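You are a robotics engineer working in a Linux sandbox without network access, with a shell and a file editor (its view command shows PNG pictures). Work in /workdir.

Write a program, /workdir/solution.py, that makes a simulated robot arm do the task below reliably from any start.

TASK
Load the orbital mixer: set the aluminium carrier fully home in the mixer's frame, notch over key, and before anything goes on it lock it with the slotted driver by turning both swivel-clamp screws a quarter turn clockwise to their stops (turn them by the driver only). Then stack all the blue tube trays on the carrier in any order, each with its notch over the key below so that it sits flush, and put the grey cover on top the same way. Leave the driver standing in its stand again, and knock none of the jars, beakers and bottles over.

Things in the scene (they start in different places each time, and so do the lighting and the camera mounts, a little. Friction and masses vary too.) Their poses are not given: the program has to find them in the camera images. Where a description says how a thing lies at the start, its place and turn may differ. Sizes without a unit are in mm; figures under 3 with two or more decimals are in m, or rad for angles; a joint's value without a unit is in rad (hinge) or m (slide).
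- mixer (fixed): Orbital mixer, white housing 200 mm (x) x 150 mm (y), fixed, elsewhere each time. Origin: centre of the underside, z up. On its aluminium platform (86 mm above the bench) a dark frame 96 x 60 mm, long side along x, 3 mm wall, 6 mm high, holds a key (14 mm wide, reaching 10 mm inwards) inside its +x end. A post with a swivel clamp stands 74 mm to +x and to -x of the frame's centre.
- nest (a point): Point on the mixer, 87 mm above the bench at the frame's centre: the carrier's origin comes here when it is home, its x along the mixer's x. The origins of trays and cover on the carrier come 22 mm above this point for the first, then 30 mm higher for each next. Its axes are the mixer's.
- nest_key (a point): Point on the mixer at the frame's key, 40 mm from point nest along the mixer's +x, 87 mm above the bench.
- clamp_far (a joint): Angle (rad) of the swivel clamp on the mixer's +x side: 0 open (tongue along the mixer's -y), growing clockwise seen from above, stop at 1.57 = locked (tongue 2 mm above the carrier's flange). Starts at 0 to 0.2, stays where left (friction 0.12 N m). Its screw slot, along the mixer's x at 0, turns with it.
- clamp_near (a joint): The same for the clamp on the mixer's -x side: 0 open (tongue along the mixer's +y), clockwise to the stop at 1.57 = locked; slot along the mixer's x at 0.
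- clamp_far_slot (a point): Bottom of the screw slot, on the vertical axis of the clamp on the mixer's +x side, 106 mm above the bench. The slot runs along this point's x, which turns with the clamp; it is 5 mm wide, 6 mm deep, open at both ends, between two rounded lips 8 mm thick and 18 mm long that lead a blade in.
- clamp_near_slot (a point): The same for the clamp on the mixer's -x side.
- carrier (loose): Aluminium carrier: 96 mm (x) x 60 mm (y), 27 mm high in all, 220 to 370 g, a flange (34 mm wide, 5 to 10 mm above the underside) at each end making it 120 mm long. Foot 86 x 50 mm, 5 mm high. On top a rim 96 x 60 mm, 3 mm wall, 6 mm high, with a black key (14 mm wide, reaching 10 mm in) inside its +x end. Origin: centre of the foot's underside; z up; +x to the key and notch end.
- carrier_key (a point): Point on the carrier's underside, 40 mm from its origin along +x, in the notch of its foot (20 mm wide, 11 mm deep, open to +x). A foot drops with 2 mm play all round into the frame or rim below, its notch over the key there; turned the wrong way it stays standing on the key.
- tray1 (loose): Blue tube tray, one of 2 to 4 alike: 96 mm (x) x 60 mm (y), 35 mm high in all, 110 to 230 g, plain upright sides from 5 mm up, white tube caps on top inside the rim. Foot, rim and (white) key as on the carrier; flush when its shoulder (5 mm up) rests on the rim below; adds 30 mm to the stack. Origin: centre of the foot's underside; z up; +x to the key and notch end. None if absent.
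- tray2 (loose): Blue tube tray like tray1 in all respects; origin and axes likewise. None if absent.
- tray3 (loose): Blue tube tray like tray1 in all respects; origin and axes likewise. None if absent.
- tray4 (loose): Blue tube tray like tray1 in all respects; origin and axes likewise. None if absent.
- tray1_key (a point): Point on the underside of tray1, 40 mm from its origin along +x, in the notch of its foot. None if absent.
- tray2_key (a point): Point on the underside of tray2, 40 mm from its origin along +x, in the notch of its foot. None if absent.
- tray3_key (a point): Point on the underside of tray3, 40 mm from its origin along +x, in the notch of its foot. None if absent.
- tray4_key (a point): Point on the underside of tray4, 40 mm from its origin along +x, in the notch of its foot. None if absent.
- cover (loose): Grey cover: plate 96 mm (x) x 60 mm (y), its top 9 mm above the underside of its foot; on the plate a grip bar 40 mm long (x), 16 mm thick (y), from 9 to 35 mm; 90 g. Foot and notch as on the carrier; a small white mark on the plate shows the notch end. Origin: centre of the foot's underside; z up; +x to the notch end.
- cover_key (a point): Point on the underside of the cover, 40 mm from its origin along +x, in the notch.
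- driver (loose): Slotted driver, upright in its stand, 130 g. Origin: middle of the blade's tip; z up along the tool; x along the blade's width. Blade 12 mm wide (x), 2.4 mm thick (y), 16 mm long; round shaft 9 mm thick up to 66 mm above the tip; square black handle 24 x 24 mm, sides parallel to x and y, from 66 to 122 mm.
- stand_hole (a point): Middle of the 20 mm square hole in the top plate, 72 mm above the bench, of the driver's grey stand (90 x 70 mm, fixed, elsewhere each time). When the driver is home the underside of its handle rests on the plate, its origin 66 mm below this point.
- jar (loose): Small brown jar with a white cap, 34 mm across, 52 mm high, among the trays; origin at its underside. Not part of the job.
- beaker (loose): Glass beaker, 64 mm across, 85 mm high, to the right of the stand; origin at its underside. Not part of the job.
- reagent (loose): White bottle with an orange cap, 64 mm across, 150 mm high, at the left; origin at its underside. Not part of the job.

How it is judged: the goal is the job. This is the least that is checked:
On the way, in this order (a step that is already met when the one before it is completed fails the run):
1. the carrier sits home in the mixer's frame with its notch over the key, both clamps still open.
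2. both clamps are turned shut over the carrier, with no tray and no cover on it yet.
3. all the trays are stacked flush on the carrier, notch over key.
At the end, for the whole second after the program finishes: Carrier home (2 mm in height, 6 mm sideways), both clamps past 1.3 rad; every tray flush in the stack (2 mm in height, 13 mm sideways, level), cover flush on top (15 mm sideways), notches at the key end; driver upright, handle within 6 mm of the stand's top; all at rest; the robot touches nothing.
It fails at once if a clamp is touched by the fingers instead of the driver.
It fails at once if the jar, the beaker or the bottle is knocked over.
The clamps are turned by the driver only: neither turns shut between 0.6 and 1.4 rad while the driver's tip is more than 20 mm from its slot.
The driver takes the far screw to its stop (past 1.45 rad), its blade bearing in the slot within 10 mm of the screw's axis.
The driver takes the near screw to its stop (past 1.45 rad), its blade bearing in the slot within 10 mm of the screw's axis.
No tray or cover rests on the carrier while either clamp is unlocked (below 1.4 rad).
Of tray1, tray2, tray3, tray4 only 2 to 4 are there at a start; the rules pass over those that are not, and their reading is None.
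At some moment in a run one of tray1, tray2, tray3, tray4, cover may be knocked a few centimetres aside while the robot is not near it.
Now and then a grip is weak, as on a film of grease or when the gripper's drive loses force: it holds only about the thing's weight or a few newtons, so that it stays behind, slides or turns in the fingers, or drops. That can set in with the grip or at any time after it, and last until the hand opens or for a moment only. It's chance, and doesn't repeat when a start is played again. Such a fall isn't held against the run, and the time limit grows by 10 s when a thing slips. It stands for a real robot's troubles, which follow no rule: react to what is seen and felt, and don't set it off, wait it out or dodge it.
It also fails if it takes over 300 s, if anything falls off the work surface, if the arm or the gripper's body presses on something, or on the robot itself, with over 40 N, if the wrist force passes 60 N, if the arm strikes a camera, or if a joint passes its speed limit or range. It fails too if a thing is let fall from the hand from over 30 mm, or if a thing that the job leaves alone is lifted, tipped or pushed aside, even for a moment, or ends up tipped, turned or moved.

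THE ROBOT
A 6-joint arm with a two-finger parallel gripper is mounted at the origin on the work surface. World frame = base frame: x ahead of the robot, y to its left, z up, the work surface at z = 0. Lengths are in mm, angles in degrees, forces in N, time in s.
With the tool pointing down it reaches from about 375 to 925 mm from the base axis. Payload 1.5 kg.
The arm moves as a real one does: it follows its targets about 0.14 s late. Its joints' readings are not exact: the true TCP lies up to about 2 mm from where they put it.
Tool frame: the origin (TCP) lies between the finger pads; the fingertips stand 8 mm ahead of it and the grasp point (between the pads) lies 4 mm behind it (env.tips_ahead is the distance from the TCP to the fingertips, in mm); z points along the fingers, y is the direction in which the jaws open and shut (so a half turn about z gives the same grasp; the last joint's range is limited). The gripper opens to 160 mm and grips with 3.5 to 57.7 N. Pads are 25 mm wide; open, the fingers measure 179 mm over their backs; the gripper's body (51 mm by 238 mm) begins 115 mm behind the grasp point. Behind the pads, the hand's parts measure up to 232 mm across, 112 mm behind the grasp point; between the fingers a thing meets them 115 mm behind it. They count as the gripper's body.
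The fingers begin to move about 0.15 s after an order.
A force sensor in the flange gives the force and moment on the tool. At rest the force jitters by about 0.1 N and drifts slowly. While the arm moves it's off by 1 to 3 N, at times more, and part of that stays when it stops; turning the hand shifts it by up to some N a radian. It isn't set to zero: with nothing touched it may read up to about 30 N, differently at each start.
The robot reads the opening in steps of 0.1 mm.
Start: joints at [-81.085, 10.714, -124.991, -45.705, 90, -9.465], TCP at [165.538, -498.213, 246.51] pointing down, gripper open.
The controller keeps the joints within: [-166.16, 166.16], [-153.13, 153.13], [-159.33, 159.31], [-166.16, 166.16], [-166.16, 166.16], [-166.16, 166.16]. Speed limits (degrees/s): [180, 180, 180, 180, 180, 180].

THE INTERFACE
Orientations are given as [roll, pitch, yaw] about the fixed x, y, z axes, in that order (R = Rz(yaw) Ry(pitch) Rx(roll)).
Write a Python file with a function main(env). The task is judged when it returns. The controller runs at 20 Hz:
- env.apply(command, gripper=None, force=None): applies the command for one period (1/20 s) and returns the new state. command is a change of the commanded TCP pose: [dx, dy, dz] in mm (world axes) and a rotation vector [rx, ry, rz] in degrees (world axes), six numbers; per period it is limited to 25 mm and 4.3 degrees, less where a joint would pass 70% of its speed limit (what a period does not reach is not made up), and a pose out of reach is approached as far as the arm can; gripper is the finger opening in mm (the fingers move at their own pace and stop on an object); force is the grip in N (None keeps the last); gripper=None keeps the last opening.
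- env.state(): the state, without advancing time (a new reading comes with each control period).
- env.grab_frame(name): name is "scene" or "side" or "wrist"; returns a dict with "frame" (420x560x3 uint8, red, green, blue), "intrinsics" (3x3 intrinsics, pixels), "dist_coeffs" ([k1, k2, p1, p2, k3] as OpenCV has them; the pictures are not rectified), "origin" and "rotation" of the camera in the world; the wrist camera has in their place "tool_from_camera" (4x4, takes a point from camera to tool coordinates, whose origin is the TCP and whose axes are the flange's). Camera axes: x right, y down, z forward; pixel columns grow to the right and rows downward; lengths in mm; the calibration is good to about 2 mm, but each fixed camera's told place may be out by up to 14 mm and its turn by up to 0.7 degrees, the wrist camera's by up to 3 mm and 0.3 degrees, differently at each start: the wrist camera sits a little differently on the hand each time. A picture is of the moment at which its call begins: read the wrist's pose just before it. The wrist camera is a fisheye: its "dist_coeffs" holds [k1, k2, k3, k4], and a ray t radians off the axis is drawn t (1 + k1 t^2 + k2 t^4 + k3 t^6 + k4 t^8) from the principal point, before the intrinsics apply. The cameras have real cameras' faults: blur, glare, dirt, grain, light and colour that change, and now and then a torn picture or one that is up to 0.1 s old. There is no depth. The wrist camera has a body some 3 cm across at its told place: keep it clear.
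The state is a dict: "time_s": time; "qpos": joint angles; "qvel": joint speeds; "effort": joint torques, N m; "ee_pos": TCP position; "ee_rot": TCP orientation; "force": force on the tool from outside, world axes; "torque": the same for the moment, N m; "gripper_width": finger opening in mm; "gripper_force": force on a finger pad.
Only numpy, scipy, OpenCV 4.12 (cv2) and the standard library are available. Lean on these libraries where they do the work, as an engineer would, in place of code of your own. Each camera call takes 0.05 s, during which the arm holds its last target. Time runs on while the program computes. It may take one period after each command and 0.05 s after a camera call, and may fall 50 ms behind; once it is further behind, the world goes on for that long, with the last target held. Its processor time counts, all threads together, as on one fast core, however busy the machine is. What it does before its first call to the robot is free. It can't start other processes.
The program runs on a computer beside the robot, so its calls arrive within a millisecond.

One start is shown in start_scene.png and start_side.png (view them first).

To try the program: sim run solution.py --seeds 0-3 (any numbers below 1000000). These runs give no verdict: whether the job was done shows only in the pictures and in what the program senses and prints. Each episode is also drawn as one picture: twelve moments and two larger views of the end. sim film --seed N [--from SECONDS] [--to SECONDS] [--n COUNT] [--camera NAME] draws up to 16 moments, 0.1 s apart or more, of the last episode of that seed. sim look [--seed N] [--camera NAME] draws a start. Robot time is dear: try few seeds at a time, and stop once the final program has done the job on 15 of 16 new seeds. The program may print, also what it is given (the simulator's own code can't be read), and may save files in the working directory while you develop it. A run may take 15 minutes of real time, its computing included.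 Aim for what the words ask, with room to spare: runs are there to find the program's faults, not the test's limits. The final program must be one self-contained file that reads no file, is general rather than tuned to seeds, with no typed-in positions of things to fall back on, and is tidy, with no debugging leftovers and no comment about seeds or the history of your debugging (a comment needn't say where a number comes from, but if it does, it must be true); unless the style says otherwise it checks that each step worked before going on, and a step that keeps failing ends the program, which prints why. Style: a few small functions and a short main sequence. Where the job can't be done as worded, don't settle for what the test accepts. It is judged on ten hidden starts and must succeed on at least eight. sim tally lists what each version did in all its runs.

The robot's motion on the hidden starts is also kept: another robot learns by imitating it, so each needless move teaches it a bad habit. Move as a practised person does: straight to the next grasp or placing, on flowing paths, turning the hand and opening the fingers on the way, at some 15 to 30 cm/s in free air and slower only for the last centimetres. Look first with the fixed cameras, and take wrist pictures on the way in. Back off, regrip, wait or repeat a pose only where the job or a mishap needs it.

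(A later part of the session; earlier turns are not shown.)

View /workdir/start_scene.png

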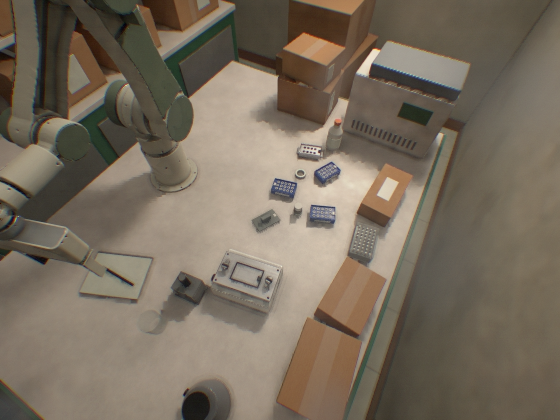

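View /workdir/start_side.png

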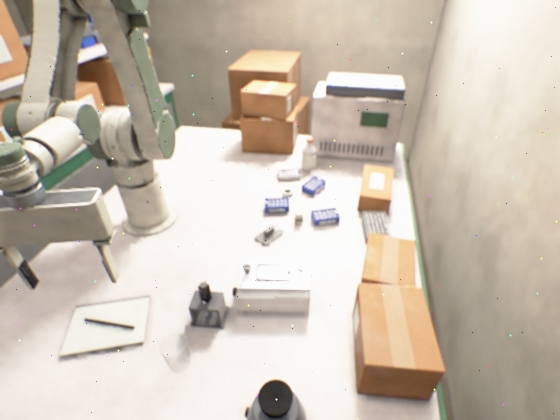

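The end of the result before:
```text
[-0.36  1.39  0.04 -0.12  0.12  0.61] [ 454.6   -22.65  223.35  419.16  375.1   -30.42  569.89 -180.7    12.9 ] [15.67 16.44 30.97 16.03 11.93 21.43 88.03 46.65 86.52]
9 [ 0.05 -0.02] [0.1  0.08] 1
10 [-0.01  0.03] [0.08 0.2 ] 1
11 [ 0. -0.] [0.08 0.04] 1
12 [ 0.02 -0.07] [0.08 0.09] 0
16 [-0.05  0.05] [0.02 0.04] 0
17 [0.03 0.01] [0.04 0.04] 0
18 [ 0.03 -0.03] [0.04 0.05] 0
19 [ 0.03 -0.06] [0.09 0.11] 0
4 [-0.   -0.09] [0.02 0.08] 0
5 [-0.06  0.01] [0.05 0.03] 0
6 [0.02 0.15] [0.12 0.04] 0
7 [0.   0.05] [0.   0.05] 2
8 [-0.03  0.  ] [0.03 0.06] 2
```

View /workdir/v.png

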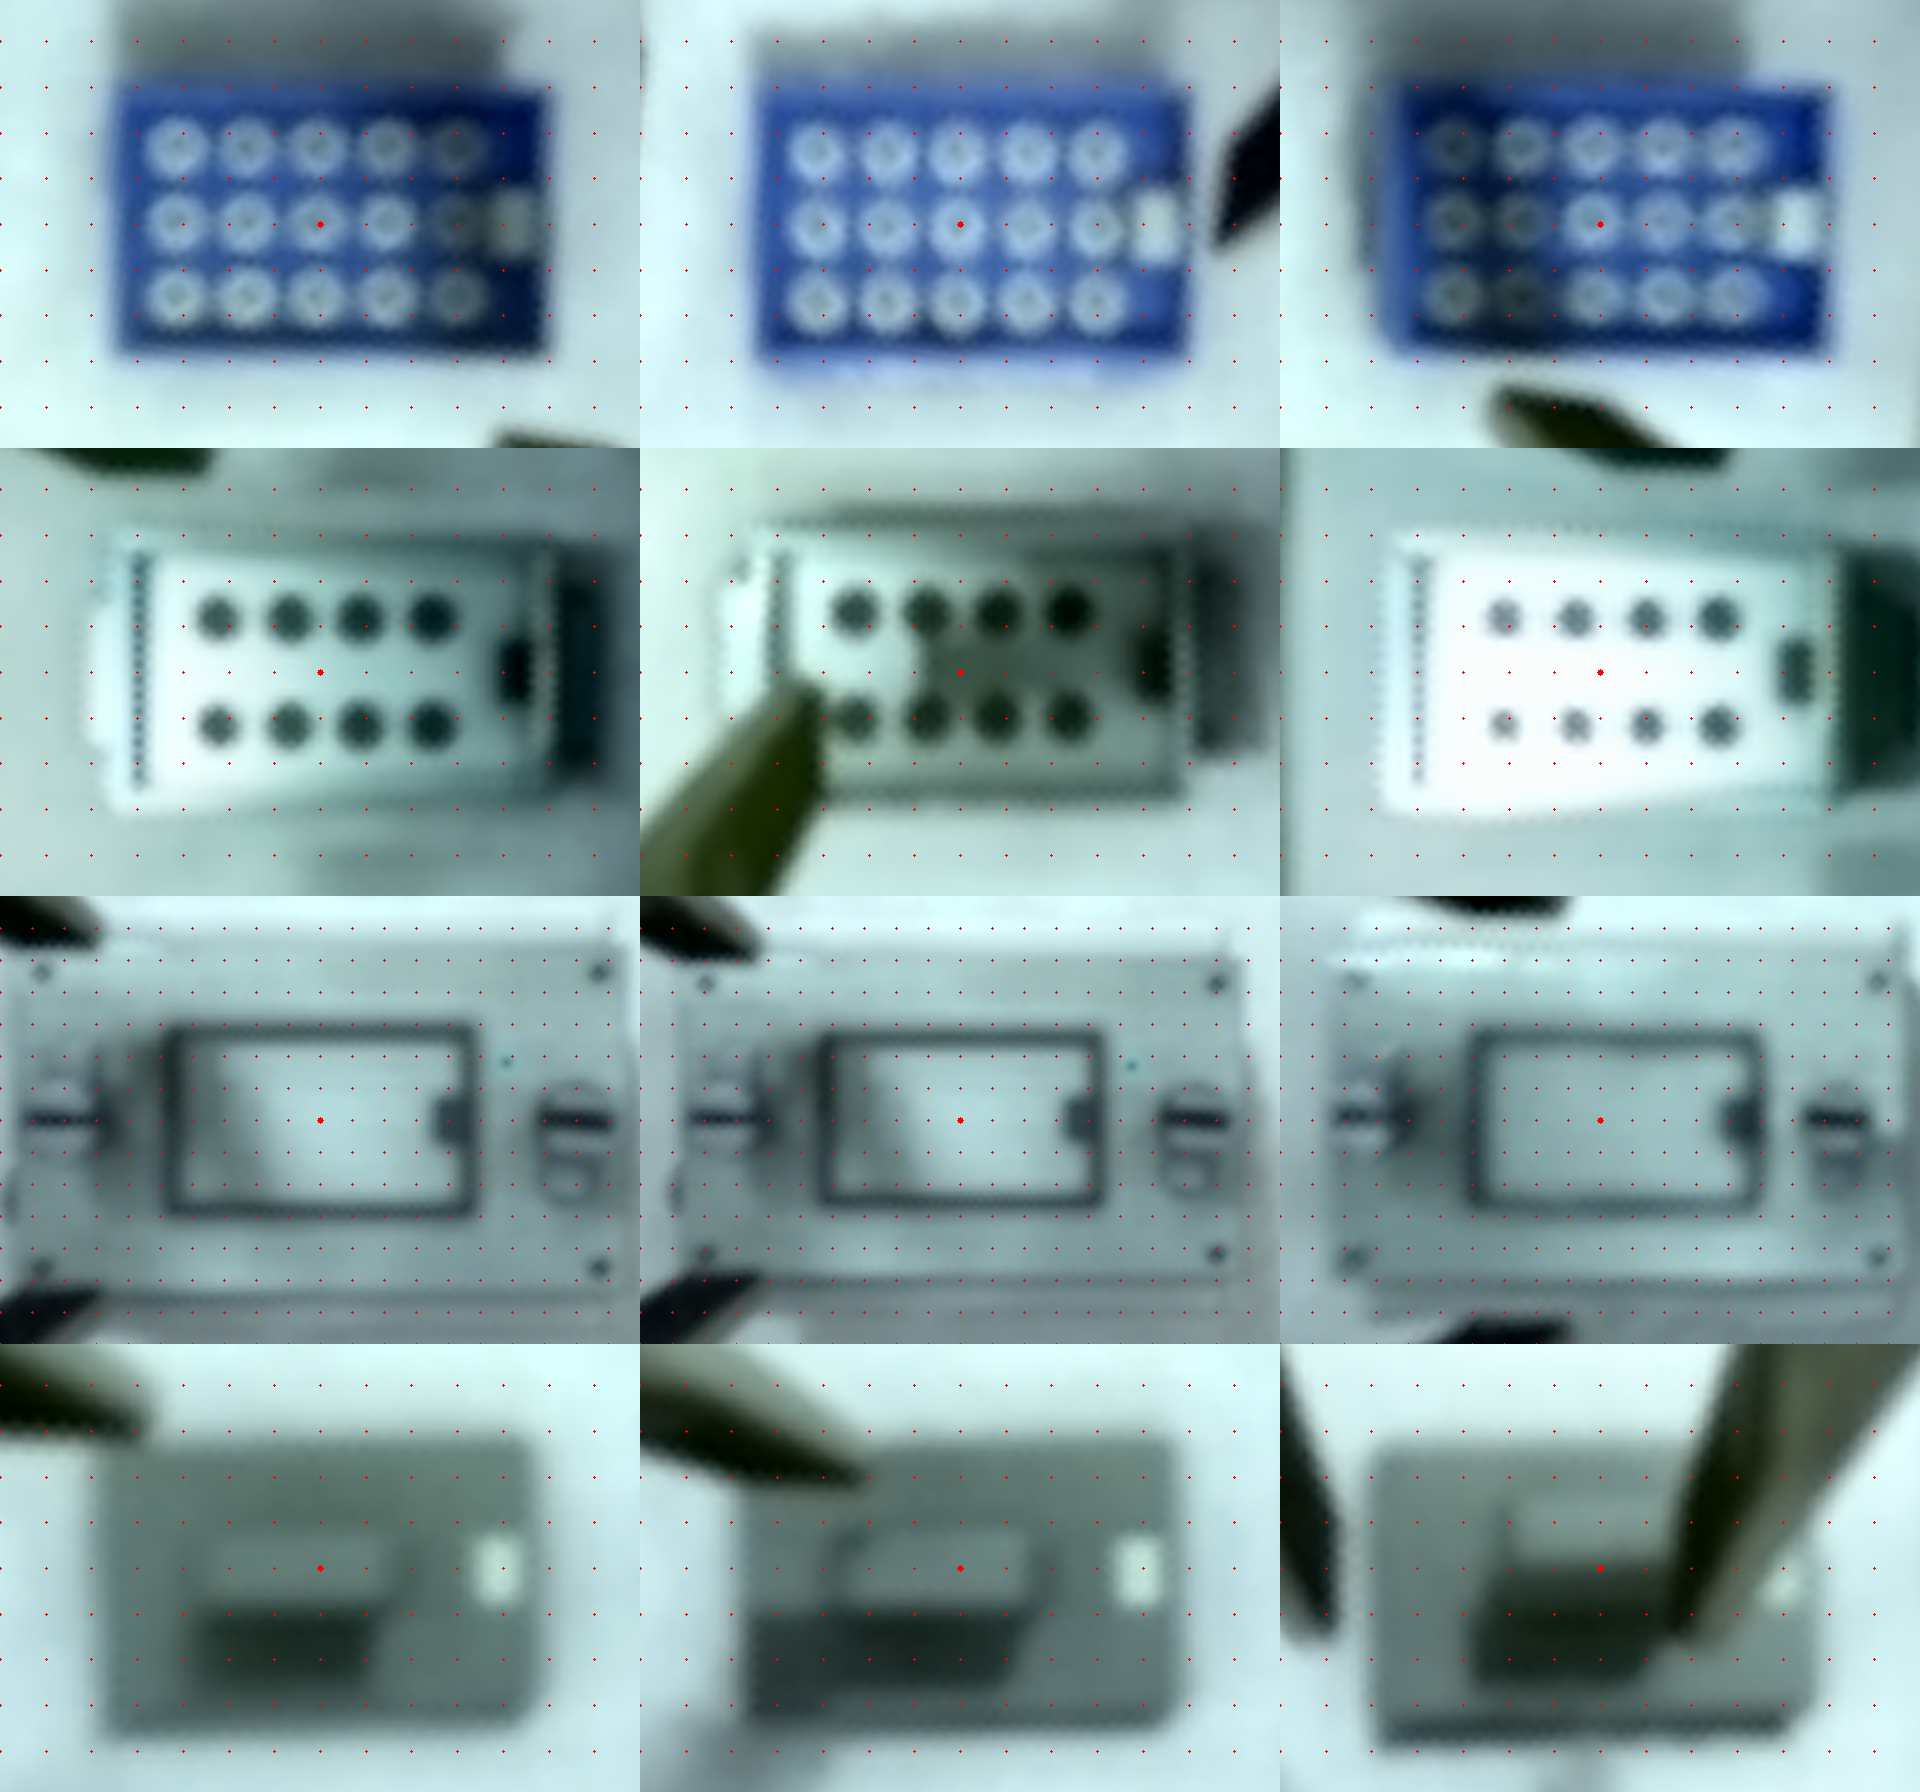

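```bash
cd /workdir; cat > vis.py <<'E'
import cv2
import numpy as np
from scipy.optimize import least_squares
from scipy.spatial.transform import Rotation

cv2.setNumThreads(1)

# ---------------------------------------------------------------- models
# A model is a table of edge points: x, y, z, normal (nx, ny), sign, z_low.
# sign: +1 if it is brighter outside the edge, -1 if darker.
# z_low: where the outline lies when the side wall below the edge faces the camera.

def ring(x, y, z, radius, sign, n=8):
    a = np.arange(n) * 2 * np.pi / n
    return [(x + radius * c, y + radius * s, z, c, s, sign, z) for c, s in zip(np.cos(a), np.sin(a))]


def rectangle(x, z, length, width, sign, z_low=None, pitch=6.0):
    def along(size):
        n = max(2, int(size / pitch))
        return (np.arange(n) + 0.5 - n / 2) * size / (n + 1)
    low = z if z_low is None else z_low
    ends = [(x + s * length / 2, v, z, s, 0, sign, low) for s in (-1, 1) for v in along(width)]
    return ends + [(x + u, s * width / 2, z, 0, s, sign, low) for s in (-1, 1) for u in along(length)]


def dots(xs, ys, z, radius, sign):
    return [p for x in xs for y in ys for p in ring(x, y, z, radius, sign)]


MODELS = {name: np.array(points, float) for name, points in {
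    "mixer": rectangle(0, 89, 97, 61, 1) + [p for p in rectangle(0, 89, 89, 53, -1) if p[0] < 44 or abs(p[1]) > 9]
             + [p for p in rectangle(40, 89, 10, 14, 1, pitch=3) if p[3] < 1] + dots((-88, 88), (-46.7, 46.7), 86.5, 3, 1),
    "carrier": dots((-28, -12, 4, 20), (-12, 12), 21.4, 5, 1) + rectangle(40, 26, 10, 14, 1, pitch=3),
    "tray": dots(np.arange(-2, 3) * 15.6 - 3, (-16.5, 0, 16.5), 31, 6.3, -1) + rectangle(40, 35, 10, 14, -1, pitch=3)
            + rectangle(0, 35, 96, 60, 1, 5, pitch=4),
    "cover": rectangle(0, 9, 96, 60, 1, 5) + rectangle(39, 9, 9, 14, -1, pitch=2),
    "stand": rectangle(0, 72, 80, 58, 1, 0, pitch=4),
    "jar": ring(0, 0, 52, 17, -1, 24),
    "tape": ring(0, 0, 18, 13, 1, 16) + ring(0, 0, 18, 23, -1, 24),
}.items()}


def turn(yaw):
    c, s = np.cos(np.radians(yaw)), np.sin(np.radians(yaw))
    return np.array([[c, -s, 0], [s, c, 0], [0, 0, 1]])


def wrap(angle):
    return (angle + 180) % 360 - 180


class Picture:
    def __init__(self, shot, rot, origin, fisheye):
        self.rgb = shot["frame"]
        self.grey = np.sqrt(cv2.transform(self.rgb.astype(np.float32), np.array([[0.5, 0.5, 0]])) + 4)
        self.rot, self.origin, self.fisheye = rot, origin, fisheye
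        self.lens = shot["intrinsics"], shot["dist_coeffs"]

    def project(self, points):
        local = ((points - self.origin) @ self.rot).reshape(-1, 1, 3)
        local[..., 2] = np.maximum(local[..., 2], 1)
        module = cv2.fisheye if self.fisheye else cv2
        return module.projectPoints(local, np.zeros(3), np.zeros(3), *self.lens)[0].reshape(*points.shape[:-1], 2)

    def edges(self, name, pose):
        m, rot = MODELS[name], turn(pose[3])
        points, normals = m[:, :3] @ rot.T + pose[:3], m[:, 3:5] @ rot[:, :2].T
        facing = np.sum((self.origin - points) * normals, 1) > 0
        points[facing, 2] += (m[:, 6] - m[:, 2])[facing]
        return points, normals * m[:, 5:6]

    def plan(self, image, corner, size, z, cell):
        u, v = (cell * (8 * np.arange(n // 8) + 3.5) for n in size)
        x, y = np.meshgrid(corner[0] + u, corner[1] + v)
        pixels = self.project(np.dstack([x, y, np.full_like(x, z)])).astype(np.float32)
        return cv2.remap(image, cv2.resize(pixels, size), None, cv2.INTER_CUBIC, borderMode=cv2.BORDER_REPLICATE)


def search(pic, name, centre, reach, yaws, cell=2.0):
    """score map"""
    m = MODELS[name]
    z = centre[2] + np.median(m[:, 2])
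    half = int((np.hypot(m[:, 0], m[:, 1]).max() + np.ptp(m[:, [2, 6]]) * 0.7) / cell) + 2
    size = tuple(int(np.ceil((r / cell + half + 4) / 4)) * 8 for r in reach)
    corner = np.array(centre[:2]) - cell * np.array(size) / 2
    plan = cv2.GaussianBlur(pic.plan(pic.grey, corner, size, z, cell), (0, 0), 0.7)
    grad = np.dstack([cv2.Sobel(plan, -1, 1, 0), cv2.Sobel(plan, -1, 0, 1)])
    norm = np.linalg.norm(grad, axis=2, keepdims=True)
    grad /= np.hypot(norm, 3 * np.median(norm) + 0.1)
    scores = []
    for yaw in yaws:
        points, normals = pic.edges(name, np.r_[centre, yaw])
        flat = pic.origin + (points - pic.origin) * (z - pic.origin[2]) / (points[:, 2:] - pic.origin[2])
        col, row = np.clip(np.rint((flat[:, :2] - centre[:2]) / cell).astype(int) + half, 0, 2 * half).T
        stamp = np.zeros((2 * half + 1, 2 * half + 1, 2), np.float32)
        np.add.at(stamp, (row, col), normals[:, :2] / len(m))
        scores.append(cv2.matchTemplate(grad, stamp, cv2.TM_CCORR))
    scores = np.array(scores)
    best, which = scores.max(0), scores.argmax(0)
    peaks = np.argwhere(best == cv2.dilate(best, np.ones((15, 15))))
    found = [(best[r, c], np.r_[corner + cell * (np.array([c, r]) + half), centre[2], yaws[which[r, c]]]) for r, c in peaks]
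    return sorted(found, key=lambda f: -f[0])
E
cat > t1.py <<'E'
from vis import *
import pickle,time
np.set_printoptions(precision=0,suppress=True,linewidth=200)
for k in range(24):
    fs=pickle.load(open('d/s%d.pkl'%k,'rb'))['scene']; f=dict(fs[0],frame=np.median([g['frame'] for g in fs],0))
    pic=Picture(f,Rotation.from_euler('xyz',f['rotation'],degrees=True).as_matrix(),f['origin'],False)
    print('seed',k)
    for n in MODELS:
        t=time.process_time()
        r=search(pic,n,np.array([530,0,0.]),(220,520),np.arange(-180,180,6) if n not in('jar','tape') else [0],2.5)
        print('  ',n,' '.join('%.2f%s'%(s,p[[0,1,3]]) for s,p in r[:5 if n=='tray' else 3]),'%.2f'%(time.process_time()-t))
E
python3 t1.py > o.txt; head -8 o.txt; for n in mixer carrier tray cover stand jar tape; do grep " $n" o.txt; done
```

```text
seed 0
   mixer 0.61[ 542. -220.  -12.] 0.44[495. 120.  24.] 0.42[ 642.  280. -150.] 0.61
   carrier 0.83[442. 398. -42.] 0.70[618. 192.  18.] 0.66[ 625.  358. -150.] 0.47
   tray 0.71[588. -20. -24.] 0.68[622. 168.  18.] 0.65[ 635.  335. -150.] 0.65[ 472.  162. -156.] 0.42[ 525. -200.  -12.] 0.47
   cover 0.73[412.  42.  -6.] 0.68[ 628.  165. -162.] 0.66[620. 322. 126.] 0.42
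   stand 0.88[588. -32. -24.] 0.80[ 632.  295. -150.] 0.76[ 638.  142. -162.] 0.60
   jar 0.96[510.  88.   0.] 0.70[ 590. -270.    0.] 0.64[ 442. -215.    0.] 0.01
   tape 0.81[548. 250.   0.] 0.57[652. 358.   0.] 0.56[618. 175.   0.] 0.02
   mixer 0.61[ 542. -220.  -12.] 0.44[495. 120.  24.] 0.42[ 642.  280. -150.] 0.61
   mixer 0.81[ 578. -182.   12.] 0.38[608. 282.   6.] 0.38[ 585. -212.   12.] 0.60
   mixer 0.90[ 492. -245.  -12.] 0.40[590. 240. -12.] 0.40[632.  98.  -6.] 0.58
   mixer 0.57[ 555. -232.    6.] 0.38[ 588. -235.   -6.] 0.35[520. -28.  -6.] 0.57
   mixer 0.88[ 568. -288.  -12.] 0.38[640. -68. -12.] 0.35[ 642. -292. -102.] 0.58
   mixer 0.91[ 568. -175.   -6.] 0.46[572. 260. -24.] 0.39[ 540. -172.  174.] 0.58
   mixer 0.61[ 525. -235.   -6.] 0.36[ 498. -232.  174.] 0.36[ 460. -102.  -36.] 0.62
   mixer 0.77[ 600. -198.   -6.] 0.43[ 425. -390. -174.] 0.37[610. -28.   6.] 0.61
   mixer 0.74[ 612. -260.    6.] 0.36[528. 100.  24.] 0.35[ 610. -235. -174.] 0.56
   mixer 0.76[ 600. -195.    6.] 0.49[ 442.  148. -126.] 0.39[ 582.  258. -138.] 0.62
   mixer 0.63[ 538. -222.  -12.] 0.42[ 452.   12. -108.] 0.40[ 460.  145. -174.] 0.57
   mixer 0.91[ 550. -215.  -12.] 0.36[ 530. -270.  168.] 0.33[548. 268. 174.] 0.58
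   mixer 0.63[ 512. -272.   -6.] 0.43[508. 238. 162.] 0.38[ 540. -275.   -6.] 0.58
   mixer 0.91[ 610. -182.   -6.] 0.42[510. 120. -24.] 0.40[ 480. -368.  168.] 0.60
   mixer 0.83[ 512. -268.   12.] 0.38[512. 258. 150.] 0.32[ 670.    8. -156.] 0.58
   mixer 0.85[ 508. -205.  -12.] 0.41[ 488. -260.  168.] 0.34[ 540. -240.  168.] 0.62
   mixer 0.78[ 550. -285.   -6.] 0.38[ 552. -342.   -6.] 0.34[415. 262.  36.] 0.56
   mixer 0.70[ 562. -312.   -6.] 0.59[522. 110. 156.] 0.52[458. 340. -48.] 0.53
   mixer 0.86[ 540. -168.  -12.] 0.40[ 515. -162.  168.] 0.37[470. 132.   6.] 0.53
   mixer 0.94[ 595. -175.  -12.] 0.39[ 600. -150.  -12.] 0.38[ 625. -182.  -12.] 0.57
   mixer 0.75[ 580. -262.    0.] 0.31[ 615. -262.    0.] 0.29[ 680. -102.  -36.] 0.56
   mixer 0.89[ 598. -185.  -12.] 0.35[ 605. -160.  -12.] 0.34[ 652. -230.  168.] 0.57
   mixer 0.82[ 512. -215.    6.] 0.35[440. -40. -30.] 0.34[498. 152.  30.] 0.59
   mixer 0.89[ 555. -242.  -12.] 0.40[475. 270. 156.] 0.35[582. -42. -24.] 0.57
   carrier 0.83[442. 398. -42.] 0.70[618. 192.  18.] 0.66[ 625.  358. -150.] 0.47
   carrier 0.92[428. 375. -30.] 0.67[585. 362.   6.] 0.63[592. 328.  12.] 0.47
   carrier 0.92[465. 415. -12.] 0.71[ 508.  -32. -150.] 0.71[612. 125. 168.] 0.48
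   carrier 0.90[472. 382.  12.] 0.68[ 485.  125. -180.] 0.64[452. 140. -90.] 0.46
   carrier 0.91[458. 388. -36.] 0.72[ 585.  292. -180.] 0.70[ 600.  165. -174.] 0.45
   carrier 0.93[420. 392.  18.] 0.68[655. 172.  12.] 0.64[ 675.   20. -162.] 0.46
   carrier 0.92[430. 370.   6.] 0.71[ 572.  352. -174.] 0.70[ 568.  390. -174.] 0.48
   carrier 0.93[468. 378. -24.] 0.74[ 605.  320. -174.] 0.71[ 602.  358. -180.] 0.45
   carrier 0.92[450. 285. -36.] 0.69[ 600.  245. -174.] 0.68[492. 162.  24.] 0.47
   carrier 0.90[455. 395.  12.] 0.68[582. 305.  48.] 0.62[438. 195.  54.] 0.46
   carrier 0.91[472. 385.  12.] 0.73[ 435.  212. -180.] 0.67[ 432.  175. -180.] 0.47
   carrier 0.96[400. 278.  -6.] 0.69[ 622.  155. -150.] 0.67[ 602.  185. -150.] 0.47
   carrier 0.95[488. 295. -18.] 0.66[428.  48.  -6.] 0.64[412. 192.   6.] 0.45
   carrier 0.92[440. 338. -30.] 0.66[472. 152. 162.] 0.65[485. 188. 162.] 0.46
   carrier 0.91[490. 320. -30.] 0.71[ 660.   65. -162.] 0.71[415.  28.  18.] 0.49
   carrier 0.92[418. 338.   6.] 0.75[588. 202.  60.] 0.69[460. 200.   0.] 0.45
   carrier 0.92[382. 322.  30.] 0.71[ 630.  350. -162.] 0.70[665. 188.  12.] 0.43
   carrier 0.90[428. 408. 132.] 0.69[ 662.  210. -162.] 0.66[ 650.  245. -162.] 0.44
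   carrier 0.85[448. 392. -48.] 0.74[ 445.  162. -174.] 0.73[550. 330.  18.] 0.43
   carrier 0.95[385. 418.   0.] 0.72[ 422.  -32. -168.] 0.71[502. 200.  60.] 0.49
   carrier 0.95[440. 270.  -6.] 0.69[ 490.  185. -174.] 0.63[462. 162. -90.] 0.46
   carrier 0.83[422. 338.  -6.] 0.63[650.  50.  -6.] 0.60[645.  15.  -6.] 0.45
   carrier 0.91[410. 370.  12.] 0.67[590. 312.  48.] 0.66[ 482.  182. -150.] 0.48
   carrier 0.97[450. 332. -24.] 0.69[570.  12. 156.] 0.69[618. 310.  30.] 0.45
   tray 0.71[588. -20. -24.] 0.68[622. 168.  18.] 0.65[ 635.  335. -150.] 0.65[ 472.  162. -156.] 0.42[ 525. -200.  -12.] 0.47
   tray 0.84[420. 200. -72.] 0.78[ 460.  -25. -138.] 0.72[588. 338.   6.] 0.50[445. 358. -30.] 0.40[ 568. -155. -168.] 0.46
   tray 0.82[ 502.  -22. -150.] 0.80[572. 292. -12.] 0.77[618. 140. 174.] 0.49[465. 388.  -6.] 0.45[ 470. -228.  -12.] 0.47
   tray 0.85[628.  -5. -84.] 0.77[495.   8.  -6.] 0.73[ 488.  138. -180.] 0.45[ 538. -212.    6.] 0.44[638. 182.  30.] 0.47
   tray 0.87[625. -38. -12.] 0.75[590. 302. 174.] 0.72[ 600.  175. -174.] 0.69[450. 142.  24.] 0.44[ 552. -270.  168.] 0.44
   tray 0.82[420.  22. -72.] 0.80[ 670.   32. -162.] 0.70[555. 315. -24.] 0.66[ 648.  185. -174.] 0.54[ 550. -152.   -6.] 0.45
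   tray 0.86[438. -70. -36.] 0.75[ 572.  365. -174.] 0.72[ 492.  200. -144.] 0.72[638. 210.  12.] 0.43[ 508. -215.  174.] 0.49
   tray 0.88[468. -22. -48.] 0.84[ 600.    5. -174.] 0.78[632. 182.  54.] 0.74[ 608.  332. -174.] 0.46[ 588. -172.   -6.] 0.46
   tray 0.85[678. 145. -48.] 0.79[502. 138.  24.] 0.77[635. -22. 162.] 0.69[ 602.  255. -180.] 0.45[ 598. -242.    6.] 0.48
   tray 0.68[570. 310.  42.] 0.67[ 420.  195. -126.] 0.46[475. 370.   6.] 0.41[ 585. -175.    6.] 0.40[665. 175. -66.] 0.50
   tray 0.83[ 582.  -42. -144.] 0.80[658. 300. -60.] 0.78[428.  48.  72.] 0.68[ 438.  188. -180.] 0.49[ 518. -202.  -12.] 0.47
   tray 0.78[ 615.  162. -150.] 0.72[ 532.  335. -180.] 0.49[ 535. -198.  168.] 0.41[405. 290.  -6.] 0.40[ 520. -252.  -12.] 0.48
   tray 0.84[ 675.    5. -168.] 0.80[430.  22.  -6.] 0.71[415. 168.   6.] 0.50[488. 288. -18.] 0.47[ 492. -255.   -6.] 0.49
   tray 0.79[488. 162. -18.] 0.72[640. -10.  18.] 0.51[ 595. -160.   -6.] 0.51[435. 315. -24.] 0.43[452. 348. -30.] 0.50
   tray 0.84[ 668.   42. -162.] 0.84[425.   5.  18.] 0.74[628. 288. 174.] 0.71[408. 160.   6.] 0.45[492. 312. -30.] 0.48
   tray 0.91[588.   0. 168.] 0.83[605. 185.  60.] 0.74[460. 172.  -6.] 0.49[ 485. -180.  -12.] 0.44[ 412.  330. -174.] 0.46
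   tray 0.88[458. -90. 144.] 0.74[668. 162.  12.] 0.70[ 628.  362. -162.] 0.50[ 530. -270.   -6.] 0.44[ 380.  312. -150.] 0.43
   tray 0.75[448. -42. -18.] 0.67[ 658.  220. -162.] 0.53[502. 155. -24.] 0.48[ 545. -295.   -6.] 0.44[ 642. -348.  -90.] 0.43
   tray 0.90[660.  15. 174.] 0.86[450.  -8.  24.] 0.75[ 448.  175. -174.] 0.69[558. 305.  18.] 0.45[ 520. -145.  -12.] 0.45
   tray 0.87[ 430.  -52. -168.] 0.78[ 620.  120. -156.] 0.75[490. 200.  60.] 0.49[ 578. -150.  -12.] 0.40[405. 408.   6.] 0.48
   tray 0.84[672. -72. 138.] 0.74[ 498.  160. -174.] 0.46[ 568. -248. -180.] 0.43[460. 278.  -6.] 0.40[458. 258.  -6.] 0.47
   tray 0.84[598. 185. -66.] 0.75[648.  28.  -6.] 0.47[ 585. -162.  -12.] 0.43[ 615. -265.  -12.] 0.40[ 628. -172.  168.] 0.49
   tray 0.76[410. -15. -30.] 0.75[660. -18. 174.] 0.70[ 478.  192. -144.] 0.66[580. 315.  54.] 0.44[ 408.  358. -162.] 0.48
   tray 0.88[568.  -8. 156.] 0.81[645. 145.  36.] 0.78[ 448.   20. -132.] 0.69[628. 288.  30.] 0.53[452. 325. -24.] 0.48
   cover 0.73[412.  42.  -6.] 0.68[ 628.  165. -162.] 0.66[620. 322. 126.] 0.42
   cover 0.81[580. 210.  90.] 0.78[418. 200. 108.] 0.75[462. -28.  42.] 0.41
   cover 0.90[405. 175.  -6.] 0.79[ 492.  -12. -150.] 0.71[590. 282.  72.] 0.42
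   cover 0.83[628. -12.  96.] 0.82[635. 200.  36.] 0.81[ 478.  152. -180.] 0.41
   cover 0.93[458. -10.  90.] 0.90[622. -25. -12.] 0.84[ 595.  192. -174.] 0.41
   cover 0.77[420.  20. 114.] 0.76[672.  28.  18.] 0.73[442. 172. -12.] 0.43
   cover 0.93[625. -20.  12.] 0.85[430. -60. -36.] 0.84[638. 225.  18.] 0.42
   cover 0.92[430. 120. -54.] 0.83[ 592.   20. -174.] 0.77[ 600.  352. -180.] 0.39
   cover 0.93[458.  -2.   0.] 0.86[630.  -8. -24.] 0.84[ 595.  275. -180.] 0.42
   cover 0.96[658. 192. -60.] 0.67[562. 298. 132.] 0.63[590. 328. 114.] 0.41
   cover 0.90[595. 198. -60.] 0.75[652. 320. -60.] 0.74[670. 290. 120.] 0.41
   cover 0.93[418. 112. -42.] 0.78[ 525.  355. -180.] 0.77[ 610.  180. -150.] 0.41
   cover 0.93[612. 285.  66.] 0.81[ 670.   18. -168.] 0.80[420.  38.  -6.] 0.41
   cover 0.92[588. 262. -72.] 0.73[ 642.  -15. -162.] 0.69[622. -25. 108.] 0.43
   cover 0.91[572. 195.  -6.] 0.87[415.  20.  18.] 0.74[398. 180.   0.] 0.42
   cover 0.96[628. 302. -36.] 0.91[580.  15. 168.] 0.82[600. 205.  60.] 0.41
   cover 0.94[652. -62.  90.] 0.82[668. 180.  12.] 0.82[448. -78. 144.] 0.38
   cover 0.91[652.  45.  48.] 0.72[472. -45. 156.] 0.71[660. 218.  24.] 0.39
   cover 0.94[655. 205.  30.] 0.85[442.   5.  24.] 0.73[680.   8. 174.] 0.40
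   cover 0.93[538. 372.  54.] 0.83[ 612.  138. -156.] 0.80[482. 220.  60.] 0.40
   cover 0.94[425. -88.  36.] 0.87[668. -60. 144.] 0.85[ 488.  178. -180.] 0.45
   cover 0.94[472. -10.   0.] 0.83[645.  40.  -6.] 0.81[602. 182. 114.] 0.41
   cover 0.92[575. 140.  42.] 0.86[655.  -5. 168.] 0.76[402.  -2. -30.] 0.40
   cover 0.96[412. 188. -18.] 0.81[560.   5. 156.] 0.76[450.  20.  48.] 0.42
   stand 0.88[588. -32. -24.] 0.80[ 632.  295. -150.] 0.76[ 638.  142. -162.] 0.60
   stand 0.95[432. 180. -66.] 0.93[ 592.  302. -168.] 0.91[ 472.  -40. -138.] 0.58
   stand 0.93[575. 265. -12.] 0.89[ 480. -215.  -12.] 0.89[615. 112.  -6.] 0.58
   stand 0.93[500. -10.  -6.] 0.92[ 492.  110. -180.] 0.89[630. -20. -90.] 0.59
   stand 0.92[ 590.  278. -180.] 0.86[622. -50. -12.] 0.84[ 602.  148. -174.] 0.57
   stand 0.90[432.  12. -72.] 0.89[555. 282. -24.] 0.79[ 648.  152. -174.] 0.58
   stand 0.88[ 508. -348.   -6.] 0.85[448. -78. -30.] 0.84[ 575.  328. -174.] 0.58
   stand 0.92[ 605.  302. -174.] 0.91[478. 338. -18.] 0.90[475. -32. -48.] 0.56
   stand 0.88[680. 128. -48.] 0.87[640. -28. -12.] 0.83[ 602.  225. -180.] 0.60
   stand 0.90[660. 158. -60.] 0.83[568. 255. -54.] 0.80[ 482.  358. -174.] 0.58
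   stand 0.96[658. 275. -60.] 0.93[ 445.   32. -108.] 0.85[600. 162. -60.] 0.56
   stand 0.93[ 535.  305. -180.] 0.87[ 610.  135. -150.] 0.80[440.  85. -42.] 0.58
   stand 0.94[440.  20.  -6.] 0.88[ 490. -390.  -96.] 0.86[ 428.  142. -174.] 0.55
   stand 0.90[492. 138. -18.] 0.83[592. 225. -72.] 0.80[448. 302. -24.] 0.60
   stand 0.91[625. 262.  -6.] 0.84[498. 290. -30.] 0.82[ 418.  135. -174.] 0.63
   stand 0.92[468. 148.  -6.] 0.91[ 495. -170.  -12.] 0.89[588. -15. -12.] 0.58
   stand 0.88[ 670.  138. -168.] 0.88[470. -88. -36.] 0.88[ 538. -252.   -6.] 0.51
   stand 0.94[505. 130. -24.] 0.91[455. -55. -18.] 0.83[ 652.  190. -156.] 0.55
   stand 0.92[455. 355. -48.] 0.88[ 575.  278. -156.] 0.87[658.  -2.  -6.] 0.56
   stand 0.89[ 582. -162.  -12.] 0.84[ 470. -408. -180.] 0.81[ 505.  178. -120.] 0.57
   stand 0.90[670. -82. -36.] 0.79[ 500.  135. -174.] 0.72[ 525.  138. -174.] 0.58
   stand 0.94[600. 168. -66.] 0.92[648.  10.  -6.] 0.75[425. 302.  -6.] 0.56
   stand 0.94[658. -32.  -6.] 0.92[420. -25. -30.] 0.84[ 478.  165. -150.] 0.59
   stand 0.90[568. -20. -24.] 0.87[460. 298. -18.] 0.86[ 642.  262. -150.] 0.60
   jar 0.96[510.  88.   0.] 0.70[ 590. -270.    0.] 0.64[ 442. -215.    0.] 0.01
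   jar 0.74[ 490. -515.    0.] 0.69[ 645. -195.    0.] 0.67[ 478. -148.    0.] 0.01
   jar 0.62[498. 370.   0.] 0.62[ 502. -230.    0.] 0.61[ 538. -290.    0.] 0.01
   jar 0.71[ 480. -268.    0.] 0.69[502. 528.   0.] 0.66[575. -22.   0.] 0.01
   jar 0.83[535.  12.   0.] 0.69[ 635. -340.    0.] 0.69[508. 175.   0.] 0.01
   jar 0.68[ 622. -210.    0.] 0.67[458. 360.   0.] 0.62[430. 352.   0.] 0.01
   jar 0.69[ 490. -232.    0.] 0.66[ 598. -270.    0.] 0.61[ 442. -262.    0.] 0.01
   jar 0.70[ 502. -212.    0.] 0.66[ 448. -478.    0.] 0.61[ 440. -390.    0.] 0.01
   jar 0.73[595.  82.   0.] 0.66[ 620. -258.    0.] 0.65[ 682. -212.    0.] 0.01
   jar 0.77[560. 262.   0.] 0.73[ 465. -420.    0.] 0.70[ 655. -135.    0.] 0.01
   jar 0.74[ 588. -265.    0.] 0.74[438.   2.   0.] 0.74[540.  55.   0.] 0.01
   jar 0.75[548.  -5.   0.] 0.60[ 460. -522.    0.] 0.55[ 518. -210.    0.] 0.01
   jar 0.92[560.   2.   0.] 0.75[ 480. -522.    0.] 0.72[498. 515.   0.] 0.01
   jar 0.75[ 660. -218.    0.] 0.74[535.  50.   0.] 0.70[ 460. -472.    0.] 0.01
   jar 0.79[560. 105.   0.] 0.54[605. 205.   0.] 0.54[562. 215.   0.] 0.01
   jar 0.85[ 508. -485.    0.] 0.79[552. 102.   0.] 0.65[522. 450.   0.] 0.01
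   jar 0.91[568.  15.   0.] 0.69[ 552. -288.    0.] 0.66[492. 528.   0.] 0.01
   jar 0.79[ 470. -505.    0.] 0.75[528. 120.   0.] 0.74[ 618. -350.    0.] 0.01
   jar 0.81[485. 152.   0.] 0.62[548. 270.   0.] 0.61[ 500. -160.    0.] 0.01
   jar 0.89[508.  28.   0.] 0.71[ 465. -525.    0.] 0.65[ 468. -418.    0.] 0.01
   jar 0.78[588.  -5.   0.] 0.61[530. 202.   0.] 0.60[ 645. -218.    0.] 0.01
   jar 0.71[ 515. -200.    0.] 0.70[ 672. -230.    0.] 0.63[ 565. -158.    0.] 0.01
   jar 0.73[ 422. -252.    0.] 0.66[ 590. -240.    0.] 0.63[ 445. -518.    0.] 0.01
   jar 0.92[552. 108.   0.] 0.67[ 628. -290.    0.] 0.65[ 622. -210.    0.] 0.01
   tape 0.81[548. 250.   0.] 0.57[652. 358.   0.] 0.56[618. 175.   0.] 0.02
   tape 0.62[568. 345.   0.] 0.59[672. 245.   0.] 0.56[410. 230.   0.] 0.01
   tape 0.71[510. 215.   0.] 0.63[635. 145.   0.] 0.56[550. 308.   0.] 0.01
   tape 0.95[530. 222.   0.] 0.68[472.  15.   0.] 0.67[625.  20.   0.] 0.01
   tape 0.74[475. 250.   0.] 0.65[618. 188.   0.] 0.64[605. 312.   0.] 0.01
   tape 0.60[665. 195.   0.] 0.56[535. 335.   0.] 0.56[688.  45.   0.] 0.02
   tape 0.65[618. 215.   0.] 0.64[588. 378.   0.] 0.63[398. 245.   0.] 0.01
   tape 0.72[482. 238.   0.] 0.66[600.  15.   0.] 0.61[622. 342.   0.] 0.01
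   tape 0.76[408. 210.   0.] 0.61[618. 268.   0.] 0.58[652. -22.   0.] 0.02
   tape 0.81[518. 190.   0.] 0.55[428. 220.   0.] 0.45[ 630. -168.    0.] 0.01
   tape 0.74[502. 272.   0.] 0.66[452. 198.   0.] 0.62[418.  35.   0.] 0.02
   tape 0.67[492. 180.   0.] 0.65[550. 345.   0.] 0.61[410. 265.   0.] 0.01
   tape 0.95[515. 185.   0.] 0.68[392. 172.   0.] 0.67[405.  32.   0.] 0.01
   tape 0.78[502. 238.   0.] 0.58[465. 178.   0.] 0.56[618. -10.   0.] 0.01
   tape 0.78[402. 395.   0.] 0.64[382. 170.   0.] 0.60[612. 300.   0.] 0.02
   tape 0.88[520. 262.   0.] 0.69[438. 185.   0.] 0.64[588.   5.   0.] 0.02
   tape 0.96[528. 208.   0.] 0.70[645. 378.   0.] 0.66[648. 168.   0.] 0.01
   tape 0.63[425. -30.   0.] 0.60[675. 238.   0.] 0.60[512. 160.   0.] 0.01
   tape 0.82[560. 122.   0.] 0.65[678.  20.   0.] 0.65[462. 185.   0.] 0.01
   tape 0.96[645. 260.   0.] 0.67[442. -42.   0.] 0.61[415. -68.   0.] 0.02
   tape 0.64[512. 170.   0.] 0.64[415. 262.   0.] 0.64[452. 288.   0.] 0.02
   tape 0.68[500. 238.   0.] 0.62[628.  38.   0.] 0.52[588. 212.   0.] 0.01
   tape 0.83[522. 382.   0.] 0.69[678. -12.   0.] 0.57[425. 362.   0.] 0.01
   tape 0.95[535. 238.   0.] 0.57[582. -10.   0.] 0.54[625. 145.   0.] 0.01
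```

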